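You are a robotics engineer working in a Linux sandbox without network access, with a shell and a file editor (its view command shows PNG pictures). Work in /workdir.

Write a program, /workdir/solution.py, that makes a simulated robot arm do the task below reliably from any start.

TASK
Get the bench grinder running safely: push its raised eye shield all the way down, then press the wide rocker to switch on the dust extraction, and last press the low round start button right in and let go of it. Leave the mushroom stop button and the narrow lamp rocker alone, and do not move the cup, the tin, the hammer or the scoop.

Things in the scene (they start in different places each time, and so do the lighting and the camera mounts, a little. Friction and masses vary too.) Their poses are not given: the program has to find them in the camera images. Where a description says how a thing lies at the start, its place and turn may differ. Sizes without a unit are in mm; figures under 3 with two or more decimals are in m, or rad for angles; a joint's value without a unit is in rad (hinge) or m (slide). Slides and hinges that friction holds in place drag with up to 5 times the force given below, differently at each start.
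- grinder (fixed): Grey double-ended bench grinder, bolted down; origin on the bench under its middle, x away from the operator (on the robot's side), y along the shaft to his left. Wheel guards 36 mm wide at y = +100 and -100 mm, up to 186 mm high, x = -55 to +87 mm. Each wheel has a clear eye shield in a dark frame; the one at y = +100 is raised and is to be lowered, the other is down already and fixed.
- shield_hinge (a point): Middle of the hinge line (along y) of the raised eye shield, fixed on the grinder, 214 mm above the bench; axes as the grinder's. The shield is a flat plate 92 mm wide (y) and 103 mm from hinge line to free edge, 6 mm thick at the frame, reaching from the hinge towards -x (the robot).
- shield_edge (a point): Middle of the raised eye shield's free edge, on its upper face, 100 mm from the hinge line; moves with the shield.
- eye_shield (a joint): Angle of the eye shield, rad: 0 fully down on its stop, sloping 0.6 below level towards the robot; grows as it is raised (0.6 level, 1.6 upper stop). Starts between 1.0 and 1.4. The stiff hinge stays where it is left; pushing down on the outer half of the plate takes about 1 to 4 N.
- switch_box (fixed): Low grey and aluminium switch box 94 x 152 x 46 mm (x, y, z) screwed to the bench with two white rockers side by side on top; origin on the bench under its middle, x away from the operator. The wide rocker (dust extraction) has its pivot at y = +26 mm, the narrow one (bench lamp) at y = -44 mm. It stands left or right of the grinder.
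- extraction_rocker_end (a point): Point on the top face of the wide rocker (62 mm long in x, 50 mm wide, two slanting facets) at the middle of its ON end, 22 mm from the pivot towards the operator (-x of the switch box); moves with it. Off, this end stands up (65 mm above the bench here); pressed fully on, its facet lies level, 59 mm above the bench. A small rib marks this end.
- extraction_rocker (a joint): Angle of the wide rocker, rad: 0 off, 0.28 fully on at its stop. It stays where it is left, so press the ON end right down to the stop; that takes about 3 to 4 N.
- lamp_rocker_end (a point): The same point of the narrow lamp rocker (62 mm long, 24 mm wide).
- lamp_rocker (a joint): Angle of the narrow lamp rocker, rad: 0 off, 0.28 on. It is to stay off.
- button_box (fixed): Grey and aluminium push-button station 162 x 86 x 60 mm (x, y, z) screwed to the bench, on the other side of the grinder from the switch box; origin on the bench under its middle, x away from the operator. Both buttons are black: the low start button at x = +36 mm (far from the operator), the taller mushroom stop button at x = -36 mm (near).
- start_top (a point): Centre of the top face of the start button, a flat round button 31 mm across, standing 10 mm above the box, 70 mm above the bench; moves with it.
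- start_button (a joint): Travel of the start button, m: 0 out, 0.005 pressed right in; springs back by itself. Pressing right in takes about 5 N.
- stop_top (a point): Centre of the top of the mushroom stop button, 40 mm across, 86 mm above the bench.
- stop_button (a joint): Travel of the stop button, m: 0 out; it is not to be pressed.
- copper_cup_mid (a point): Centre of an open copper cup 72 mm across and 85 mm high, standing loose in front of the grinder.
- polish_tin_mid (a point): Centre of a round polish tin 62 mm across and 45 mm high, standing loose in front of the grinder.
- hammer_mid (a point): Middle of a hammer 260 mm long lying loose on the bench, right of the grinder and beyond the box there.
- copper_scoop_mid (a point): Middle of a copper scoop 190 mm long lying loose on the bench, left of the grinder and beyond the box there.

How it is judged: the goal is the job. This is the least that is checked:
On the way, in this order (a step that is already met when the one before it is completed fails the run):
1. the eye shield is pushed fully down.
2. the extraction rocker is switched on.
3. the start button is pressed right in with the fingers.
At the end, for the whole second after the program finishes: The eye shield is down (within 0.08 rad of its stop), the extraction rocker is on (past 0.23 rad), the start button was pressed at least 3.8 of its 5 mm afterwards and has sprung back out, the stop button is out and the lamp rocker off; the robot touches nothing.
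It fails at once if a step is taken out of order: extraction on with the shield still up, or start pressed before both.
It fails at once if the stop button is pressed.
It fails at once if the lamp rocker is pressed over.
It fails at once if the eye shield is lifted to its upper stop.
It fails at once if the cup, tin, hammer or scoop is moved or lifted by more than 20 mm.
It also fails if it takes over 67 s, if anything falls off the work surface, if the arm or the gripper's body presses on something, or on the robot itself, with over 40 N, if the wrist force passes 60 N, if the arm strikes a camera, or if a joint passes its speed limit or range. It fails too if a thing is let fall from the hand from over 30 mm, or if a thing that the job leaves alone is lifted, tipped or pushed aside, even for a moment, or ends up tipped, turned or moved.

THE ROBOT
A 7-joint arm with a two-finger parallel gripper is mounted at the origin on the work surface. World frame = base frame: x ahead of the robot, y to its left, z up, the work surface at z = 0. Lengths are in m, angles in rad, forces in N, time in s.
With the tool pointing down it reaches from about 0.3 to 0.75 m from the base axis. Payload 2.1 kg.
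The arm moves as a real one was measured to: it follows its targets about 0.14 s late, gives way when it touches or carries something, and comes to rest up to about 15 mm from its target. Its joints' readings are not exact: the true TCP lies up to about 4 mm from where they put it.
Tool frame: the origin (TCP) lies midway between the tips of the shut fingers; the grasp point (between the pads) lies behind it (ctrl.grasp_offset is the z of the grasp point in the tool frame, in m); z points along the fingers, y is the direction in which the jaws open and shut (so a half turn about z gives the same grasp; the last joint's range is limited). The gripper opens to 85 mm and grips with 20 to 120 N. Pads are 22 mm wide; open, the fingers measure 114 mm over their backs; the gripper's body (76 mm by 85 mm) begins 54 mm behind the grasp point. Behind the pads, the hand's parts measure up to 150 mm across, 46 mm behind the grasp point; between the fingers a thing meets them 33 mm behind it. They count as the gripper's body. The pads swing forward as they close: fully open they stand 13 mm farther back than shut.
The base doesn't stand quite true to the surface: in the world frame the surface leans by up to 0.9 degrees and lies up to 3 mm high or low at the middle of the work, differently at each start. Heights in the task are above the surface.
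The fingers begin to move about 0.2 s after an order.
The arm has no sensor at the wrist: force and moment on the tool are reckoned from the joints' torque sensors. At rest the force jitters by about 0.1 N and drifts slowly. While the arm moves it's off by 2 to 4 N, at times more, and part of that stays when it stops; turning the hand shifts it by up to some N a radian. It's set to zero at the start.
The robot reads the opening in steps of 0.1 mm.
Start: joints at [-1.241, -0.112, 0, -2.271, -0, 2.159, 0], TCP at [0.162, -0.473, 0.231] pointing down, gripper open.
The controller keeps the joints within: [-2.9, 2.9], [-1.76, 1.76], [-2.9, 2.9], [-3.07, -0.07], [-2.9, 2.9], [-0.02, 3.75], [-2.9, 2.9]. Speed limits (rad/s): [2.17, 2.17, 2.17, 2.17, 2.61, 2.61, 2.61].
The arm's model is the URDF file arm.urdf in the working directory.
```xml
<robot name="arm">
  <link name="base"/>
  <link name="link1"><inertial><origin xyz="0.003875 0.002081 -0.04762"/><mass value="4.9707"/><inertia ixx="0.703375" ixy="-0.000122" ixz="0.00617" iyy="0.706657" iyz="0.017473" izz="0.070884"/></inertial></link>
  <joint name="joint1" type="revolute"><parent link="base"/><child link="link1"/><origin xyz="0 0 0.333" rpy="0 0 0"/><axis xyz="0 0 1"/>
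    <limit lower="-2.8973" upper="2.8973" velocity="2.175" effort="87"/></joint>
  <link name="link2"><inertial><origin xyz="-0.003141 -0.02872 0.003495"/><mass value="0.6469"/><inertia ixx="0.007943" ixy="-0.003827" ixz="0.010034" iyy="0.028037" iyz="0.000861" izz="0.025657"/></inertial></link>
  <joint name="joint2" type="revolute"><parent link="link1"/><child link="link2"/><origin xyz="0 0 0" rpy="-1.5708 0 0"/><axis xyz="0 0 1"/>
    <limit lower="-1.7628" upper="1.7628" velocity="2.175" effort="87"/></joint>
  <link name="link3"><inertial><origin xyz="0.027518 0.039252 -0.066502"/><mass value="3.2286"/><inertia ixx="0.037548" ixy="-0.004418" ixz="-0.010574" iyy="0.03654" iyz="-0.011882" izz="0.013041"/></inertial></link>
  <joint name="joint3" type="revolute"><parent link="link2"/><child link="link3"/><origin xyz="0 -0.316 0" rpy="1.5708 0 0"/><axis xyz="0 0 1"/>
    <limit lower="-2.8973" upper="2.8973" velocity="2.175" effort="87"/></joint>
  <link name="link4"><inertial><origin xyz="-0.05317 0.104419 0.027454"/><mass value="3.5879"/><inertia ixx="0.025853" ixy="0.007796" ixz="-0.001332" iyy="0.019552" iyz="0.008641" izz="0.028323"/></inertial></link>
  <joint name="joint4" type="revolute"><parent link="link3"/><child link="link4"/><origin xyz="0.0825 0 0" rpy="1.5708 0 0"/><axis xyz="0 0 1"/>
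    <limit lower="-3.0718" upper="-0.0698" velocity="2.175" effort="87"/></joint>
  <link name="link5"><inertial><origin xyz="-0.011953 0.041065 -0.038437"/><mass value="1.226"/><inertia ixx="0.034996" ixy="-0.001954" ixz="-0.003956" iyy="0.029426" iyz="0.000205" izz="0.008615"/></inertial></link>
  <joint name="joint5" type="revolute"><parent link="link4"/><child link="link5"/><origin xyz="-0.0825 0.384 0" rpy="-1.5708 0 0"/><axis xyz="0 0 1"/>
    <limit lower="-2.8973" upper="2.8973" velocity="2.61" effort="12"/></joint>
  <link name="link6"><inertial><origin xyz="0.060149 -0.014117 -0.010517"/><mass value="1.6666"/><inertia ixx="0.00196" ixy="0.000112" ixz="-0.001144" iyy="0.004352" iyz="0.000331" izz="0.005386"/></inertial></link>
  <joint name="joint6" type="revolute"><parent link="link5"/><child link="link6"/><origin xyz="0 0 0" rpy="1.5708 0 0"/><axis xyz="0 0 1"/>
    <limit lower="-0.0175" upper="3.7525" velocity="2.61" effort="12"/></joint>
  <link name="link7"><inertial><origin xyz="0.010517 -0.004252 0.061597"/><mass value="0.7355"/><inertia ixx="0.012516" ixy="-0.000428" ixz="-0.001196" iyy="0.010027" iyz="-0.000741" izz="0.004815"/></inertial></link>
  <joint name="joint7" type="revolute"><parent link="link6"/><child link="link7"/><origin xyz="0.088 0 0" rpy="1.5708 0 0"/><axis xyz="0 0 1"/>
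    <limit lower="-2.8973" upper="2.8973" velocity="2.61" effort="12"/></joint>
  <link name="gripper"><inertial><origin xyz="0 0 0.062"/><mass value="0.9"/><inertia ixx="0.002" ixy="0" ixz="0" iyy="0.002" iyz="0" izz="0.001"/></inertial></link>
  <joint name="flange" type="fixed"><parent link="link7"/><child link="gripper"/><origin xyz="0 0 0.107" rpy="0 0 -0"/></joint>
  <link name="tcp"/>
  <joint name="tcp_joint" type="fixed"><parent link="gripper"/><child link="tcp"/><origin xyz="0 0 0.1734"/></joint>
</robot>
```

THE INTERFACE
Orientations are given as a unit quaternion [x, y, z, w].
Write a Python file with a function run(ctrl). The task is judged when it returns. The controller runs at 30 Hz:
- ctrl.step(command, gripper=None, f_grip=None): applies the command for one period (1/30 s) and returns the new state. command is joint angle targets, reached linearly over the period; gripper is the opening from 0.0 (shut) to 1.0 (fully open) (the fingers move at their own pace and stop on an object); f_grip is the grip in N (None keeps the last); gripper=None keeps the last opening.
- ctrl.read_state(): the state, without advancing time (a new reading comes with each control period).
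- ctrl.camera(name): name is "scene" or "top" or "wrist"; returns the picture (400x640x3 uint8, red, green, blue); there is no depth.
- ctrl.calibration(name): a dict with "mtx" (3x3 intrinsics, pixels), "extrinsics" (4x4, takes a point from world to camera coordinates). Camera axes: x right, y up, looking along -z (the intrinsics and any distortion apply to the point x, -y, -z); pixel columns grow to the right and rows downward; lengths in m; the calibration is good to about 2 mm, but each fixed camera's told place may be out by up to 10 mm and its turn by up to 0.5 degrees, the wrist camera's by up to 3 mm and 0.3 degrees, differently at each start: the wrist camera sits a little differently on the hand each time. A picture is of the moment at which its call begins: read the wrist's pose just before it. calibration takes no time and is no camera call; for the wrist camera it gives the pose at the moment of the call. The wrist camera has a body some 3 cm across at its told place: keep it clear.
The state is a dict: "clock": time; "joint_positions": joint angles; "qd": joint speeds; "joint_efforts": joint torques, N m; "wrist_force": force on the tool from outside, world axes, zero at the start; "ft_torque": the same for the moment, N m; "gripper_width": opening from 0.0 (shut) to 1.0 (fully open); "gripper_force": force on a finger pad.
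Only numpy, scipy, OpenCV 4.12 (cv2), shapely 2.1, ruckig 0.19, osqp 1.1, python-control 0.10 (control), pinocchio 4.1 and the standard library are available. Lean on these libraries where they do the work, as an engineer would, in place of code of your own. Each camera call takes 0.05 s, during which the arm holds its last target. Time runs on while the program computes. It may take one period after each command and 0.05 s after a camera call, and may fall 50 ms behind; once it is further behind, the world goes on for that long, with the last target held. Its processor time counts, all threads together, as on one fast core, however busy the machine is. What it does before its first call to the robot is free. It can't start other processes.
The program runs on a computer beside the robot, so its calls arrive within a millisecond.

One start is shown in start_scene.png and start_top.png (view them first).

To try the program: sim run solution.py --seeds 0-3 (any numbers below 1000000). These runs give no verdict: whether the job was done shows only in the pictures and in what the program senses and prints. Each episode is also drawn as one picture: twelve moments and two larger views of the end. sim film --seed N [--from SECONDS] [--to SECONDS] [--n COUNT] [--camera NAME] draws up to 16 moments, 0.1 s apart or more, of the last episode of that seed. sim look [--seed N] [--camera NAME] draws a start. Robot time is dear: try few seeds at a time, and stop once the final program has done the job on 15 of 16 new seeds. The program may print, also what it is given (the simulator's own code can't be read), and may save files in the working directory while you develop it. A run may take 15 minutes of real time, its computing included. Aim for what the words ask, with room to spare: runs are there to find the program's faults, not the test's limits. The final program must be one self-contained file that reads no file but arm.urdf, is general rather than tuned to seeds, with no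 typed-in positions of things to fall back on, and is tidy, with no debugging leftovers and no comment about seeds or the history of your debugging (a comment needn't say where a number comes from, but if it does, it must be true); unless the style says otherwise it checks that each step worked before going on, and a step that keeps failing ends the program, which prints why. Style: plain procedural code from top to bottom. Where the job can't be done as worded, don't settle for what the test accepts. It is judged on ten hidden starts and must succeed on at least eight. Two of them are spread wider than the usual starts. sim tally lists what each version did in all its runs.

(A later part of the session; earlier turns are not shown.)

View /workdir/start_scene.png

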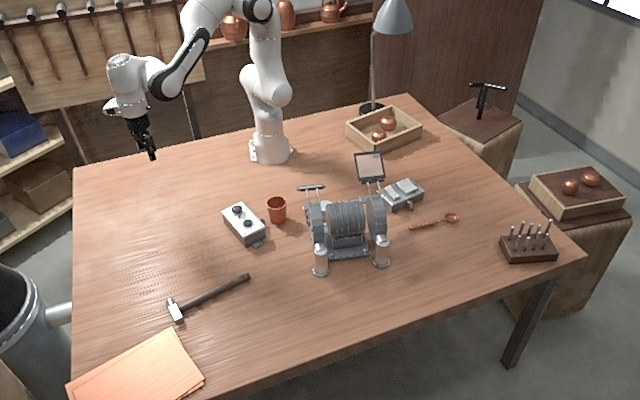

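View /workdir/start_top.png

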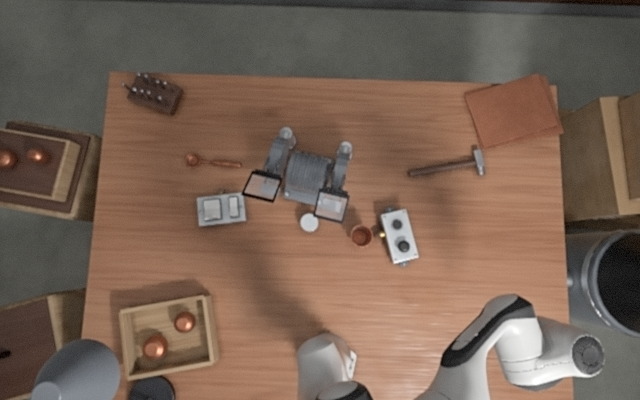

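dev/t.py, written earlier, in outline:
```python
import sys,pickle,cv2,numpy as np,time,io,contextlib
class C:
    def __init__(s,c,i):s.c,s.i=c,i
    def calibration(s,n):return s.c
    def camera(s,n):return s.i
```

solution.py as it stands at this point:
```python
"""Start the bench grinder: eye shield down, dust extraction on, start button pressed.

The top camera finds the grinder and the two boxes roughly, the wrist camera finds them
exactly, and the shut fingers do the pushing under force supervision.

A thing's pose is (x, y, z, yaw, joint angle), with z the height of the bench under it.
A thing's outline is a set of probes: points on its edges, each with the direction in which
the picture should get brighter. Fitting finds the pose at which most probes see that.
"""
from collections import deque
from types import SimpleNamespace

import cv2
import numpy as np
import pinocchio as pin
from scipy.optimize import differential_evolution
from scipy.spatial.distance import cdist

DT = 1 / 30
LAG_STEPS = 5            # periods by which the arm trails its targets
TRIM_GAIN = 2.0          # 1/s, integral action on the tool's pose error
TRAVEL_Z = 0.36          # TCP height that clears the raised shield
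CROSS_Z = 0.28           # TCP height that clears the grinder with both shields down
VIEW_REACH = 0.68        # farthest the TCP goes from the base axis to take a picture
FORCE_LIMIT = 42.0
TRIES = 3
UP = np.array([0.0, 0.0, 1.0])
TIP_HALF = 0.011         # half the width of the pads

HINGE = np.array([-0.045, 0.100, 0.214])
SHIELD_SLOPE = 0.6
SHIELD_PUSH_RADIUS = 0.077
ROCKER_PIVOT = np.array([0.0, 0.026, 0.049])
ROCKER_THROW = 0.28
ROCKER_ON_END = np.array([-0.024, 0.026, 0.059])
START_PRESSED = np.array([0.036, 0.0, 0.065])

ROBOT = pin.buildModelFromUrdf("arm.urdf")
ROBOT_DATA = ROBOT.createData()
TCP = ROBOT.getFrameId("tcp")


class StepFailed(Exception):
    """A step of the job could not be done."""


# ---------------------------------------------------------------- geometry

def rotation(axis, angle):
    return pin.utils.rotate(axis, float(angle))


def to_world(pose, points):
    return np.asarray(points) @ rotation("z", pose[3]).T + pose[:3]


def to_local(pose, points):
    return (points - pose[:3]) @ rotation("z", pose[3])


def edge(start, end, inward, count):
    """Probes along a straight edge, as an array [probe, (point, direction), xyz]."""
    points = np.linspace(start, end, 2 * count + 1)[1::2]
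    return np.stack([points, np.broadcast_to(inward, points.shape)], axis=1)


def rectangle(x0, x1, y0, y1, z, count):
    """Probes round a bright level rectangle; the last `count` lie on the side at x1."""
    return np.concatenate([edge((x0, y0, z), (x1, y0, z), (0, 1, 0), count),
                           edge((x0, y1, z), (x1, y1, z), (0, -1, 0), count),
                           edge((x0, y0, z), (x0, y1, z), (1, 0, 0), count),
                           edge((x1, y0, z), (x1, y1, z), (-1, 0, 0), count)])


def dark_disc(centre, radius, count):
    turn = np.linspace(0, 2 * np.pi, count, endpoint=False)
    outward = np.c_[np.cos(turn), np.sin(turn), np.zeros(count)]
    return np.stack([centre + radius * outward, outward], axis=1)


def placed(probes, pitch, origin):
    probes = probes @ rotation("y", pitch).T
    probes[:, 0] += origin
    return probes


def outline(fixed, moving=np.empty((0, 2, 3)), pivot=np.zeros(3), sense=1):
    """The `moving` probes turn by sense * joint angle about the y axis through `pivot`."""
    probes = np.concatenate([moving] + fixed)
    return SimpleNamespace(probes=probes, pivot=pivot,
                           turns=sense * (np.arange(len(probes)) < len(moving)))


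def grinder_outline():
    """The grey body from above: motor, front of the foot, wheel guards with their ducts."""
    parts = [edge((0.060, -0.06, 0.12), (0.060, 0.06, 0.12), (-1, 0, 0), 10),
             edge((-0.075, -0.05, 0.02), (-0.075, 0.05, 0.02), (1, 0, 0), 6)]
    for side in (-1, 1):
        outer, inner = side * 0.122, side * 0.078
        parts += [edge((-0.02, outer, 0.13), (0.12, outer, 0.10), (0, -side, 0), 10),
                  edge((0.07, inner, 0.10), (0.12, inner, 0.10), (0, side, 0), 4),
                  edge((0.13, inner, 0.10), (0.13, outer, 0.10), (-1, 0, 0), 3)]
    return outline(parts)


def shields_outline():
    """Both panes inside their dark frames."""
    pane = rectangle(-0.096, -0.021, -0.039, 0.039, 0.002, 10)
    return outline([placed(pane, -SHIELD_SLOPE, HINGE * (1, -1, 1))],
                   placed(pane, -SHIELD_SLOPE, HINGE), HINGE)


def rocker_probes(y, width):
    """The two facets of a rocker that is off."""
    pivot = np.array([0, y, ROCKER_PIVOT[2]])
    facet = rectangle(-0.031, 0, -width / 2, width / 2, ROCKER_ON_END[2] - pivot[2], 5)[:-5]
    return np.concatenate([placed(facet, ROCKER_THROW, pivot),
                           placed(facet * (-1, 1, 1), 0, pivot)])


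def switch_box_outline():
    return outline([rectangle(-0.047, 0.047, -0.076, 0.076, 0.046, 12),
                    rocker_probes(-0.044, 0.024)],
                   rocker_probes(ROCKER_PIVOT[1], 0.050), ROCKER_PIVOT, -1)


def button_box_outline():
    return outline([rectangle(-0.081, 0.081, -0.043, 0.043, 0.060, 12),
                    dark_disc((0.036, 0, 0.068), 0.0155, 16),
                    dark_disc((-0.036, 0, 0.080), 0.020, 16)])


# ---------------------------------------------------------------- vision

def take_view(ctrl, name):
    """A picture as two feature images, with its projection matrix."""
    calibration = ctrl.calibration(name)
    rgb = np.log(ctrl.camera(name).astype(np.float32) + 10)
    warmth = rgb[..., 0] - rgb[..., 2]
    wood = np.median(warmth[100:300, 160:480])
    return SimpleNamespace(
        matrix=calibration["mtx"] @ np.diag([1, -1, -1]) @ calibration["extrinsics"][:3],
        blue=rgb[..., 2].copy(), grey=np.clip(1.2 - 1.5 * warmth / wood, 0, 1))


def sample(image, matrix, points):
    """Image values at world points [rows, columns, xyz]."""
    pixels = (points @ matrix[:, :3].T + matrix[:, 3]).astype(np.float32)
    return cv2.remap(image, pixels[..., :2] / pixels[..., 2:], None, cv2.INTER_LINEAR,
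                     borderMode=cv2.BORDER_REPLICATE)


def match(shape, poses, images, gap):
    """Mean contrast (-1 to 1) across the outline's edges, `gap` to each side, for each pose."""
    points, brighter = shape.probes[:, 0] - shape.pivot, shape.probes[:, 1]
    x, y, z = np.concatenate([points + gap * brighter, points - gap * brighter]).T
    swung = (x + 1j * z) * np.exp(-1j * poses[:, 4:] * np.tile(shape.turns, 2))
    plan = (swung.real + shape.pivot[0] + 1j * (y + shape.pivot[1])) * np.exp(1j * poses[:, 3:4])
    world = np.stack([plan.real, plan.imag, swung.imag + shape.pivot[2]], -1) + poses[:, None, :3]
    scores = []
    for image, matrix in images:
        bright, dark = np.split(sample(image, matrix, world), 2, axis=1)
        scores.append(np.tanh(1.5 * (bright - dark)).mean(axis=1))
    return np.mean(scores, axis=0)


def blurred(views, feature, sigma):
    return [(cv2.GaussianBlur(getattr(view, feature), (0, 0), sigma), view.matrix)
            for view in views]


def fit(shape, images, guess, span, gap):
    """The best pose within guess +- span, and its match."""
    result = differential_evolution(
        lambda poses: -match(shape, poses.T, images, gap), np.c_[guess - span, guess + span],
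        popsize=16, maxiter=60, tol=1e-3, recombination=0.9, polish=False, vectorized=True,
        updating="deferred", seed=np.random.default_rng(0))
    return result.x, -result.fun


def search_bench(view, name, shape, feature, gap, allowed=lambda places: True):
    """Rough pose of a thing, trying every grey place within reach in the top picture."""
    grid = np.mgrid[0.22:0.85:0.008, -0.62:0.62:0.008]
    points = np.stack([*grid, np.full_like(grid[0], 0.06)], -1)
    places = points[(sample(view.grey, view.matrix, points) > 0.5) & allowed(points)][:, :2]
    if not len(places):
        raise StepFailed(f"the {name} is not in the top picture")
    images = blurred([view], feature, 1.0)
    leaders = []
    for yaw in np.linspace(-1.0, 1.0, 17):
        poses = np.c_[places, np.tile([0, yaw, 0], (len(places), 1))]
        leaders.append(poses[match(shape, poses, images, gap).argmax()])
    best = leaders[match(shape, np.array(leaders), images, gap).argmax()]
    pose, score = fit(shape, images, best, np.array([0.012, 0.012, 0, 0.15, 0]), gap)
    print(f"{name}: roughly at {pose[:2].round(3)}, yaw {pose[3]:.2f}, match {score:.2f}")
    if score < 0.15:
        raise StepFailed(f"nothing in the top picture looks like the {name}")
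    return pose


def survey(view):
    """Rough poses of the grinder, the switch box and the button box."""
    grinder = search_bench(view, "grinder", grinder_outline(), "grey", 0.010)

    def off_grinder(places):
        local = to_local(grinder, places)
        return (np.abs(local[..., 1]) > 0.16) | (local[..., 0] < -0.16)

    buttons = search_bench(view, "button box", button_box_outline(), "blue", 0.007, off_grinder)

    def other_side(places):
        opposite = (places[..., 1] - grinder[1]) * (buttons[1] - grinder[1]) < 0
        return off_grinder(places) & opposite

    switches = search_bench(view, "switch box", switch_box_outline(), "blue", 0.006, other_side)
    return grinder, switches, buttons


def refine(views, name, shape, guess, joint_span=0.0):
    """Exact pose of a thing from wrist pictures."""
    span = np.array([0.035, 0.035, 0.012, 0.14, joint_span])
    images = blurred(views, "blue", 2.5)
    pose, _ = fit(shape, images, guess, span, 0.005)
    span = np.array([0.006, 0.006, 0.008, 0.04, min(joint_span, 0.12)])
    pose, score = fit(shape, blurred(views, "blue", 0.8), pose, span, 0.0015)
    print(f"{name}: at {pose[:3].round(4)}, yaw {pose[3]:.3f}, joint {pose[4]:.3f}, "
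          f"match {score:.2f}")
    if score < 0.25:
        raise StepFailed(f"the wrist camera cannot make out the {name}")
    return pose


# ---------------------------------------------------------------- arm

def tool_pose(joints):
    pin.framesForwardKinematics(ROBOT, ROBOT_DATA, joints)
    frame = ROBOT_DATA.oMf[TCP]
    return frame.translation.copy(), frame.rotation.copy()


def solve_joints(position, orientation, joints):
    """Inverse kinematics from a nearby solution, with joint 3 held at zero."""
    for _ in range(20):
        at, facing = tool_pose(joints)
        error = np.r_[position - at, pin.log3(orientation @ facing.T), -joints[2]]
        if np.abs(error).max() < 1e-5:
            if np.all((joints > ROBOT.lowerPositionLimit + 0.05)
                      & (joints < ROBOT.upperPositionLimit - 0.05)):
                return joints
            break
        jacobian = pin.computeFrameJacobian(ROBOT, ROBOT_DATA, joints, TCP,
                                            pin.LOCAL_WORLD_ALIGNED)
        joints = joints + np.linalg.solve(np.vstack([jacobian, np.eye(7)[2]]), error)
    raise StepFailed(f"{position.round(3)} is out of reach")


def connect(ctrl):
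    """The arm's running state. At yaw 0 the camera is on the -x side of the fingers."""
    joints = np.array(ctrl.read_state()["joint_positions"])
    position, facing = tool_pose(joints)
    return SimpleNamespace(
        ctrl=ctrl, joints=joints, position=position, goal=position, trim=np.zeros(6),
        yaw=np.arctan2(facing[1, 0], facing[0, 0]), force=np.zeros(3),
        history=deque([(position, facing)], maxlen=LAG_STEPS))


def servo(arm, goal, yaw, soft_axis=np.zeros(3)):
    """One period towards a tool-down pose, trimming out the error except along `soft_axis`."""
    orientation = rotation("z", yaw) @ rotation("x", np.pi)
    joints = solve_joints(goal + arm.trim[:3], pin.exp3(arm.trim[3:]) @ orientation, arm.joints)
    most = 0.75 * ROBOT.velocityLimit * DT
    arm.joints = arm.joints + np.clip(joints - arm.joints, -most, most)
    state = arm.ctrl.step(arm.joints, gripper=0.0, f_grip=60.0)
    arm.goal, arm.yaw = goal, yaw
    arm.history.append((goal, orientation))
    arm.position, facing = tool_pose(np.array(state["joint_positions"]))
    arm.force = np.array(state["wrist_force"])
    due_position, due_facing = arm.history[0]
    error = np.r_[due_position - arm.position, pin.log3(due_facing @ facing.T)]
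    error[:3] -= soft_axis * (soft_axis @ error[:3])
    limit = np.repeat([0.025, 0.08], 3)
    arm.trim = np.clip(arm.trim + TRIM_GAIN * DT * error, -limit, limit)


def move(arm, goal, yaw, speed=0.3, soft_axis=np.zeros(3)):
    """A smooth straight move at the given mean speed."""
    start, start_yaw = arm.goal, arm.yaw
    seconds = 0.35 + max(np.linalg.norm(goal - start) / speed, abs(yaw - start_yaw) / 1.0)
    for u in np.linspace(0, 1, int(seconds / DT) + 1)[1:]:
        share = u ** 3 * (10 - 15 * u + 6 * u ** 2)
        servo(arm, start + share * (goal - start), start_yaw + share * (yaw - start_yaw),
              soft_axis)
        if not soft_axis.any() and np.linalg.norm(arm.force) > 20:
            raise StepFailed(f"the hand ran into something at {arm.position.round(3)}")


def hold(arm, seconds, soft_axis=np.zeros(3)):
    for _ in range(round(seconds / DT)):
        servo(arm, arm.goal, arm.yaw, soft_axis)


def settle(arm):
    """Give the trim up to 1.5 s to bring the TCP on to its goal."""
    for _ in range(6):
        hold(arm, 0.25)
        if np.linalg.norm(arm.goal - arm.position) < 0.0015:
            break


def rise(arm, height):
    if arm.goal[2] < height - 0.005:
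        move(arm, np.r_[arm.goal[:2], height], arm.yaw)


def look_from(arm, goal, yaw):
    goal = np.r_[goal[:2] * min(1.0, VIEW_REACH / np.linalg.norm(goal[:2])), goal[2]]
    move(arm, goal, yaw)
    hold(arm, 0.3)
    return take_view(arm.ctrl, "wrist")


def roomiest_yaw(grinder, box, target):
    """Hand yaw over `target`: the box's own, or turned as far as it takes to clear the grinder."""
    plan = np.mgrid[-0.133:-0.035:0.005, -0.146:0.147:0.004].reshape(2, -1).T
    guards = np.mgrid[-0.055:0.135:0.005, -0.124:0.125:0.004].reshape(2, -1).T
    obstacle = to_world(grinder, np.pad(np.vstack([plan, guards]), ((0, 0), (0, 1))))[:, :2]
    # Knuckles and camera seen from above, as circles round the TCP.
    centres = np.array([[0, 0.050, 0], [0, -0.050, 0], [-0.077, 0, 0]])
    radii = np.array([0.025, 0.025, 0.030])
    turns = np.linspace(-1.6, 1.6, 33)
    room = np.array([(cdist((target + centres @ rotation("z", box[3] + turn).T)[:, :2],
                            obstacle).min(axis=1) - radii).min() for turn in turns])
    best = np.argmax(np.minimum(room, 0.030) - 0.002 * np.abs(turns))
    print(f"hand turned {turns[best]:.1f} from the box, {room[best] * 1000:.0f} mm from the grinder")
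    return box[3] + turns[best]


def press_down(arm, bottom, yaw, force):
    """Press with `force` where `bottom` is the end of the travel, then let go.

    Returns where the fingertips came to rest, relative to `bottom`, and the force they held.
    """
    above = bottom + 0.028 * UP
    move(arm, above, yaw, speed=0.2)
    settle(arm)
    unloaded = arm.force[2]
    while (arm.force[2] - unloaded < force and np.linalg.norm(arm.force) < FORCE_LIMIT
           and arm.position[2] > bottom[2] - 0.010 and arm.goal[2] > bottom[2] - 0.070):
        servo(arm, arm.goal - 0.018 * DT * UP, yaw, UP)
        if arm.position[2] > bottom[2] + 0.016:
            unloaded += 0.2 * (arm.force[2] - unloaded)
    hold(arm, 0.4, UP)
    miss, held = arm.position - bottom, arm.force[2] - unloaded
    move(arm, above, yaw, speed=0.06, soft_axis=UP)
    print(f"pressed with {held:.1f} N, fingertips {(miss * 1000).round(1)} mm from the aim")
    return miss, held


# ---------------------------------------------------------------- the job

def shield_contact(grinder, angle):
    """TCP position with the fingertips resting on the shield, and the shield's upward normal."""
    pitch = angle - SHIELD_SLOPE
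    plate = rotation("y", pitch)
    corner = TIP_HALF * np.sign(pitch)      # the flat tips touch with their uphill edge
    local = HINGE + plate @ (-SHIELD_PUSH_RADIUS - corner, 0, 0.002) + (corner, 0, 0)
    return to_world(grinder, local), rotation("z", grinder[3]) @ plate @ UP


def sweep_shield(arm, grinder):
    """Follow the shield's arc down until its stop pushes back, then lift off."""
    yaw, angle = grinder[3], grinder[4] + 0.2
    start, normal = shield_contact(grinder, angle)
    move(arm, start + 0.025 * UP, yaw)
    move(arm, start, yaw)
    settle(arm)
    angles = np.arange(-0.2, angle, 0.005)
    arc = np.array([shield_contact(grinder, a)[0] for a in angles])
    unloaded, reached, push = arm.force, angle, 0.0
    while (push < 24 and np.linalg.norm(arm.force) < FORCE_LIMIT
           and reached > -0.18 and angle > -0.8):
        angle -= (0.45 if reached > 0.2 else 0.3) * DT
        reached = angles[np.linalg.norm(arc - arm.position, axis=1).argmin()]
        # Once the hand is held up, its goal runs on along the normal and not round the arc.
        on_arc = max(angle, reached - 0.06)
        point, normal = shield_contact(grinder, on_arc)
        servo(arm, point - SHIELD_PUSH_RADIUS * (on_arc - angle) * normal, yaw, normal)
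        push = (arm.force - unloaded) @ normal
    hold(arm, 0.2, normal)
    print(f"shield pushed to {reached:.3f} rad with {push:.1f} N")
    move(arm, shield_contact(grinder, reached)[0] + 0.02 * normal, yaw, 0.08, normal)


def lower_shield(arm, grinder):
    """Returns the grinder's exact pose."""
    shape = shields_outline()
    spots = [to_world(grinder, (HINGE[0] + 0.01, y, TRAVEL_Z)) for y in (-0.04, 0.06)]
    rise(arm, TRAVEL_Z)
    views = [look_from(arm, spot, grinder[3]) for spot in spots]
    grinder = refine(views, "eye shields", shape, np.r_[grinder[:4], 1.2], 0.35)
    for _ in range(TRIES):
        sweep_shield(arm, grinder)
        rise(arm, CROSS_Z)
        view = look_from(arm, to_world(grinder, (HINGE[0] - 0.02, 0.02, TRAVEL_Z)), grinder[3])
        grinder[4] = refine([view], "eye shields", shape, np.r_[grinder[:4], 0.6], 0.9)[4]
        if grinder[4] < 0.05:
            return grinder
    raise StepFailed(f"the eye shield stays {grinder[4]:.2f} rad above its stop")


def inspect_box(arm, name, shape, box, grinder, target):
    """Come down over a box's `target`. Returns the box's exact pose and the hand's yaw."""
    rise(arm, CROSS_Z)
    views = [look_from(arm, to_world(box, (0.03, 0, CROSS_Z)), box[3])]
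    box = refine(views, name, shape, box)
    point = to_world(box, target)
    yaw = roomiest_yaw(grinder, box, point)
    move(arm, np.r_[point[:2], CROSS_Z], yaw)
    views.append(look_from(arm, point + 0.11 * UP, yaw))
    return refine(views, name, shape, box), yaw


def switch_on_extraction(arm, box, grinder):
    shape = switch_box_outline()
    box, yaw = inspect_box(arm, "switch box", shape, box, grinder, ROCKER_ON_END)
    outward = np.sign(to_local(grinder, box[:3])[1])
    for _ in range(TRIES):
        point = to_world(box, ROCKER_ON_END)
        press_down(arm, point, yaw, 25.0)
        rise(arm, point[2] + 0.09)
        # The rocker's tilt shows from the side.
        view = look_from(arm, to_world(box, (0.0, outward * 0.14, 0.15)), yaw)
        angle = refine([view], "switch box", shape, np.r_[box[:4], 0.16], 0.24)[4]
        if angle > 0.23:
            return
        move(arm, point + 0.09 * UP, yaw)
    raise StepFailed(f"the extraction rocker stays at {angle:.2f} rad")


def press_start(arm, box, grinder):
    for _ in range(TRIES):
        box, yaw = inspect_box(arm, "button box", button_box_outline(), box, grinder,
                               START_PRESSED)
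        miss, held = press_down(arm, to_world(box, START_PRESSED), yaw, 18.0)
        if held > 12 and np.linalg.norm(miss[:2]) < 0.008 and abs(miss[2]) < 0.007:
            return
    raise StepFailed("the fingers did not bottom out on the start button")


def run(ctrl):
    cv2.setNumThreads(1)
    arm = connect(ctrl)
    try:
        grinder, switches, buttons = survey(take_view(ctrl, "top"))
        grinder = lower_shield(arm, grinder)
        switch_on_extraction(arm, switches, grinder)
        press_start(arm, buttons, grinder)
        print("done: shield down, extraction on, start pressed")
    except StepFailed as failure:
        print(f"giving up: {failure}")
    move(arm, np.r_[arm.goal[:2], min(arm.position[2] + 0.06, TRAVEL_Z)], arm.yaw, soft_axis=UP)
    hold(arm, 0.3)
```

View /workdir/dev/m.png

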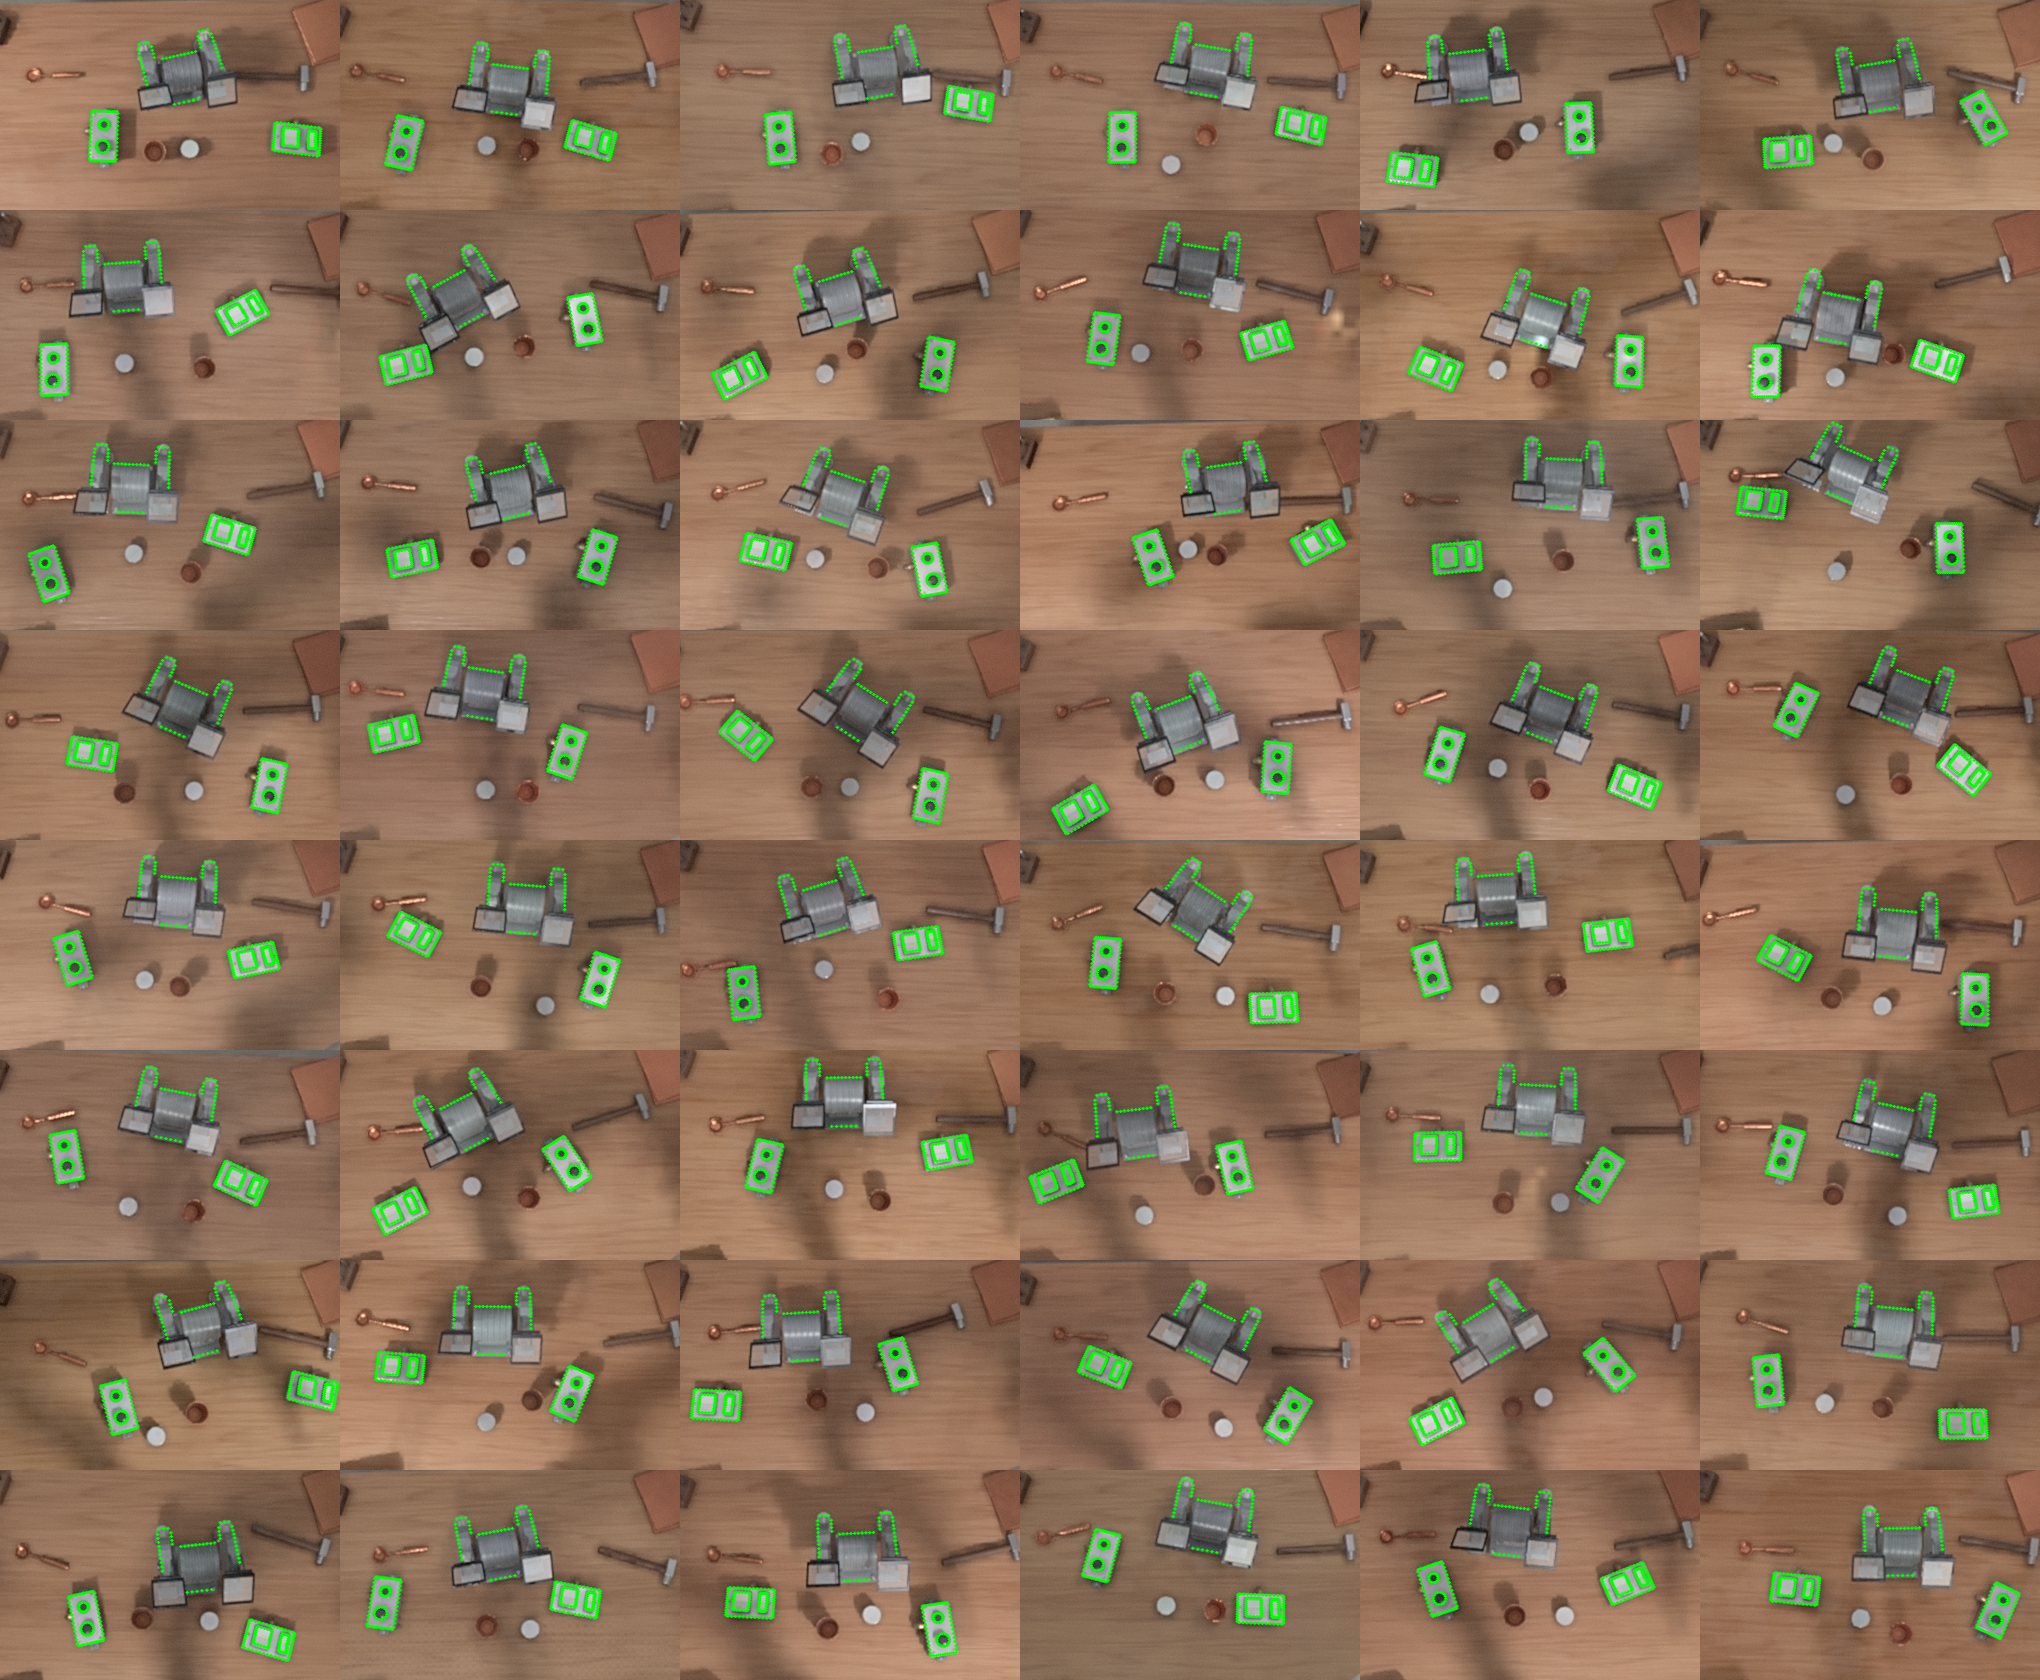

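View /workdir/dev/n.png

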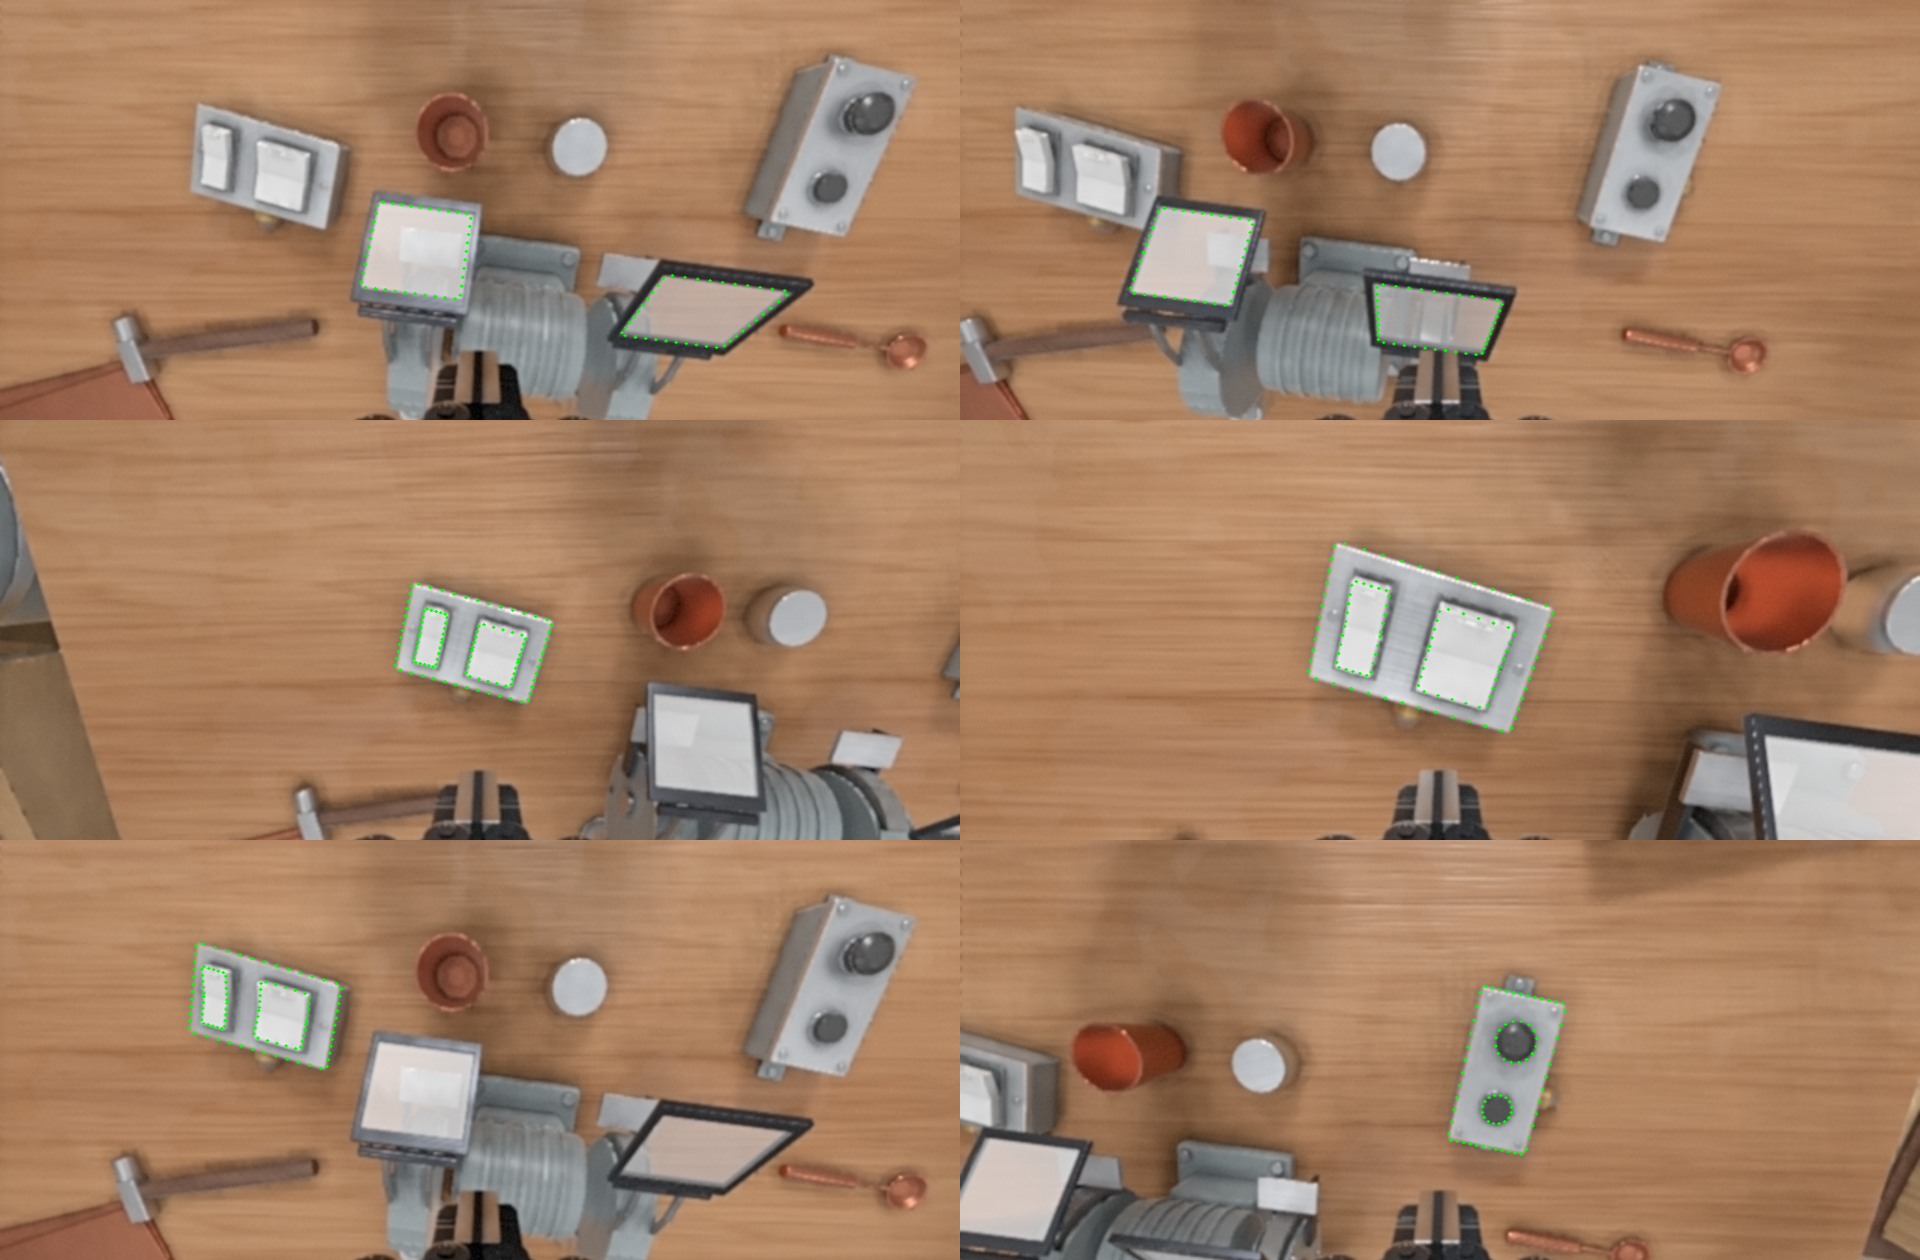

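```bash
cd /workdir; python - <<'E'
s=open('solution.py').read()
s=s.replace('''"""The two facets of a rocker that is off."""''','''"""The long sides of the two facets of a rocker that is off."""''')
s=s.replace("pivot[2], 5)[:-5]","pivot[2], 6)[:12]")
s=s.replace("the last `count` lie on the side at x1.","the two sides along x come first.")
open('solution.py','w').write(s)
E
cat > dev/wrap.txt <<'E'

_run=run
def run(ctrl):
    import pickle,hashlib
    global refine,press_down
    L=dict(steps=[],fits=[],ims=[])
    class W:
        def read_state(s):return ctrl.read_state()
        def calibration(s,n):return ctrl.calibration(n)
        def camera(s,n):
            c=ctrl.calibration(n);i=ctrl.camera(n);L['ims'].append((c,i));return i
        def step(s,q,**k):
            st=ctrl.step(q,**k);L['steps'].append((q.copy(),st));return st
    r0=refine
    def refine(views,name,shape,guess,*a):
        p=r0(views,name,shape,guess,*a);L['fits'].append((name,len(L['ims'])-1,p.copy()));return p
    try:_run(W())
    finally:
        import os
        n=len([f for f in os.listdir('dev/data') if f.startswith('r')])
        h=hashlib.md5(L['ims'][0][0]['extrinsics'].tobytes()).hexdigest()[:5];print('log',h)
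        pickle.dump(L,open(f'dev/data/r{h}.pk','wb'))
E
cat solution.py dev/wrap.txt | sed 's/^    outward = np.sign(to_local.*/&\n    refine([look_from(arm, to_world(box, (0.0, outward * 0.14, 0.15)), yaw)], "switch box", shape, np.r_[box[:4], 0.16], 0.24); move(arm,to_world(box,ROCKER_ON_END)+.09*UP,yaw)/' > dev/logged.py; sim run dev/logged.py --seeds 2-3
cat > dev/pl.py <<'E'
import sys,pickle,cv2,numpy as np,matplotlib;matplotlib.use('Agg');import matplotlib.pyplot as P
sys.path[:0]=['.','dev'];import solution as S;from t import draw,C
H=sys.argv[1:];f,A=P.subplots(len(H),4,figsize=(20,4*len(H)),squeeze=False);rows=[]
for h,a in zip(H,A):
    L=pickle.load(open(f'dev/data/r{h}.pk','rb'))
    t=np.array([s['clock'] for q,s in L['steps']]);F=np.array([s['wrist_force'] for q,s in L['steps']]);p=np.array([S.tool_pose(s['joint_positions'])[0] for q,s in L['steps']])
    a[0].plot(t,F);a[0].set_title(h)
    g=L['fits'][0][2];l=S.to_local(g,p)-S.HINGE;m=np.linalg.norm(l,axis=1)<.095
    ang=np.arctan2(l[m,2],-l[m,0])+.6;a[1].plot(ang,np.linalg.norm(F[m],axis=1),'.-');a[1].plot(ang,np.hypot(l[m,0],l[m,2])*1e3-77);a[1].plot(ang,l[m,1]*1e3)
    for k,n,T in((2,'switch box',S.ROCKER_ON_END),(3,'button box',S.START_PRESSED)):
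        b=[x[2] for x in L['fits'] if x[0]==n]
        if len(b)<2: continue
        l=(S.to_local(b[1],p)-T)*1e3;m=np.linalg.norm(l,axis=1)<28;a[k].plot(l[m,2],F[m,2],'.-');a[k].plot(l[m,2],l[m,:2])
    for x in a:x.grid()
    r=[]
    for n,i,po in L['fits']:
        c,im=L['ims'][i];v=S.take_view(C(c,im),'');im=im[...,::-1].copy()
        draw(im,v,{'e':S.shields_outline,'s':S.switch_box_outline,'b':S.button_box_outline}[n[0]](),po);r.append(im[:300])
    rows+=r
f.tight_layout();f.savefig('dev/m.png',dpi=90)
while len(rows)%3:rows.append(rows[0]*0)
cv2.imwrite('dev/n.png',np.vstack([np.hstack(rows[i:i+3]) for i in range(0,len(rows),3)]))
E
```

```text
seed 2: ran (33.83 s, 0.33 s of it while the program computed)
  peaks (forces smoothed over 0.04 s; joint_speed as a share of its limit): {'wrist_N': 27.15, 'joint_speed': 0.49}
  printed:
    grinder: roughly at [ 0.619 -0.016], yaw -0.11, match 0.85
    button box: roughly at [0.436 0.315], yaw -0.19, match 0.70
    switch box: roughly at [ 0.455 -0.293], yaw -0.28, match 0.55
    eye shields: at [ 0.6097 -0.0143 -0.0011], yaw -0.128, joint 1.244, match 0.63
    shield pushed to 0.020 rad with 24.2 N
    eye shields: at [ 0.609  -0.0128 -0.0009], yaw -0.123, joint 0.151, match 0.46
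    shield pushed to 0.020 rad with 24.2 N
    eye shields: at [ 0.6092 -0.0133 -0.0013], yaw -0.124, joint 0.163, match 0.48
    shield pushed to 0.020 rad with 24.2 N
    eye shields: at [ 0.6093 -0.0135 -0.0018], yaw -0.124, joint 0.166, match 0.48
    giving up: the eye shield stays 0.17 rad above its stop
    log 0c325
seed 3: ran (44.57 s, 0.33 s of it while the program computed)
  peaks (forces smoothed over 0.04 s; joint_speed as a share of its limit): {'wrist_N': 31.15, 'joint_speed': 0.47}
  printed:
    grinder: roughly at [ 0.645 -0.086], yaw 0.20, match 0.78
    button box: roughly at [0.422 0.224], yaw 0.12, match 0.70
    switch box: roughly at [ 0.55  -0.392], yaw -0.16, match 0.51
    eye shields: at [ 0.6402 -0.07    0.0007], yaw 0.152, joint 1.193, match 0.69
    shield pushed to -0.050 rad with 24.4 N
    eye shields: at [ 0.6397 -0.0692  0.0012], yaw 0.156, joint 0.010, match 0.55
    switch box: at [ 0.5493 -0.3796 -0.0036], yaw -0.150, joint 0.000, match 0.50
    hand turned 0.0 from the box, 42 mm from the grinder
    switch box: at [ 0.5492 -0.3797 -0.0035], yaw -0.152, joint 0.000, match 0.49
    switch box: at [ 0.5495 -0.3804 -0.0015], yaw -0.156, joint 0.006, match 0.53
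    pressed with 25.8 N, fingertips [-3.1  0.6 -0.1] mm from the aim
    switch box: at [ 0.5489 -0.3802 -0.0015], yaw -0.152, joint 0.304, match 0.53
    button box: at [ 0.4168  0.2324 -0.0046], yaw 0.134, joint 0.000, match 0.55
    hand turned 0.0 from the box, 111 mm from the grinder
    button box: at [ 0.4171  0.2325 -0.0045], yaw 0.132, joint 0.000, match 0.57
    pressed with 18.9 N, fingertips [-0.1  0.   2.1] mm from the aim
    done: shield down, extraction on, start pressed
    log fa5e8
seed 2 drawn, picture: /workdir/pics/film_4_2.png
seed 3 drawn, picture: /workdir/pics/film_4_3.png
2 run
```

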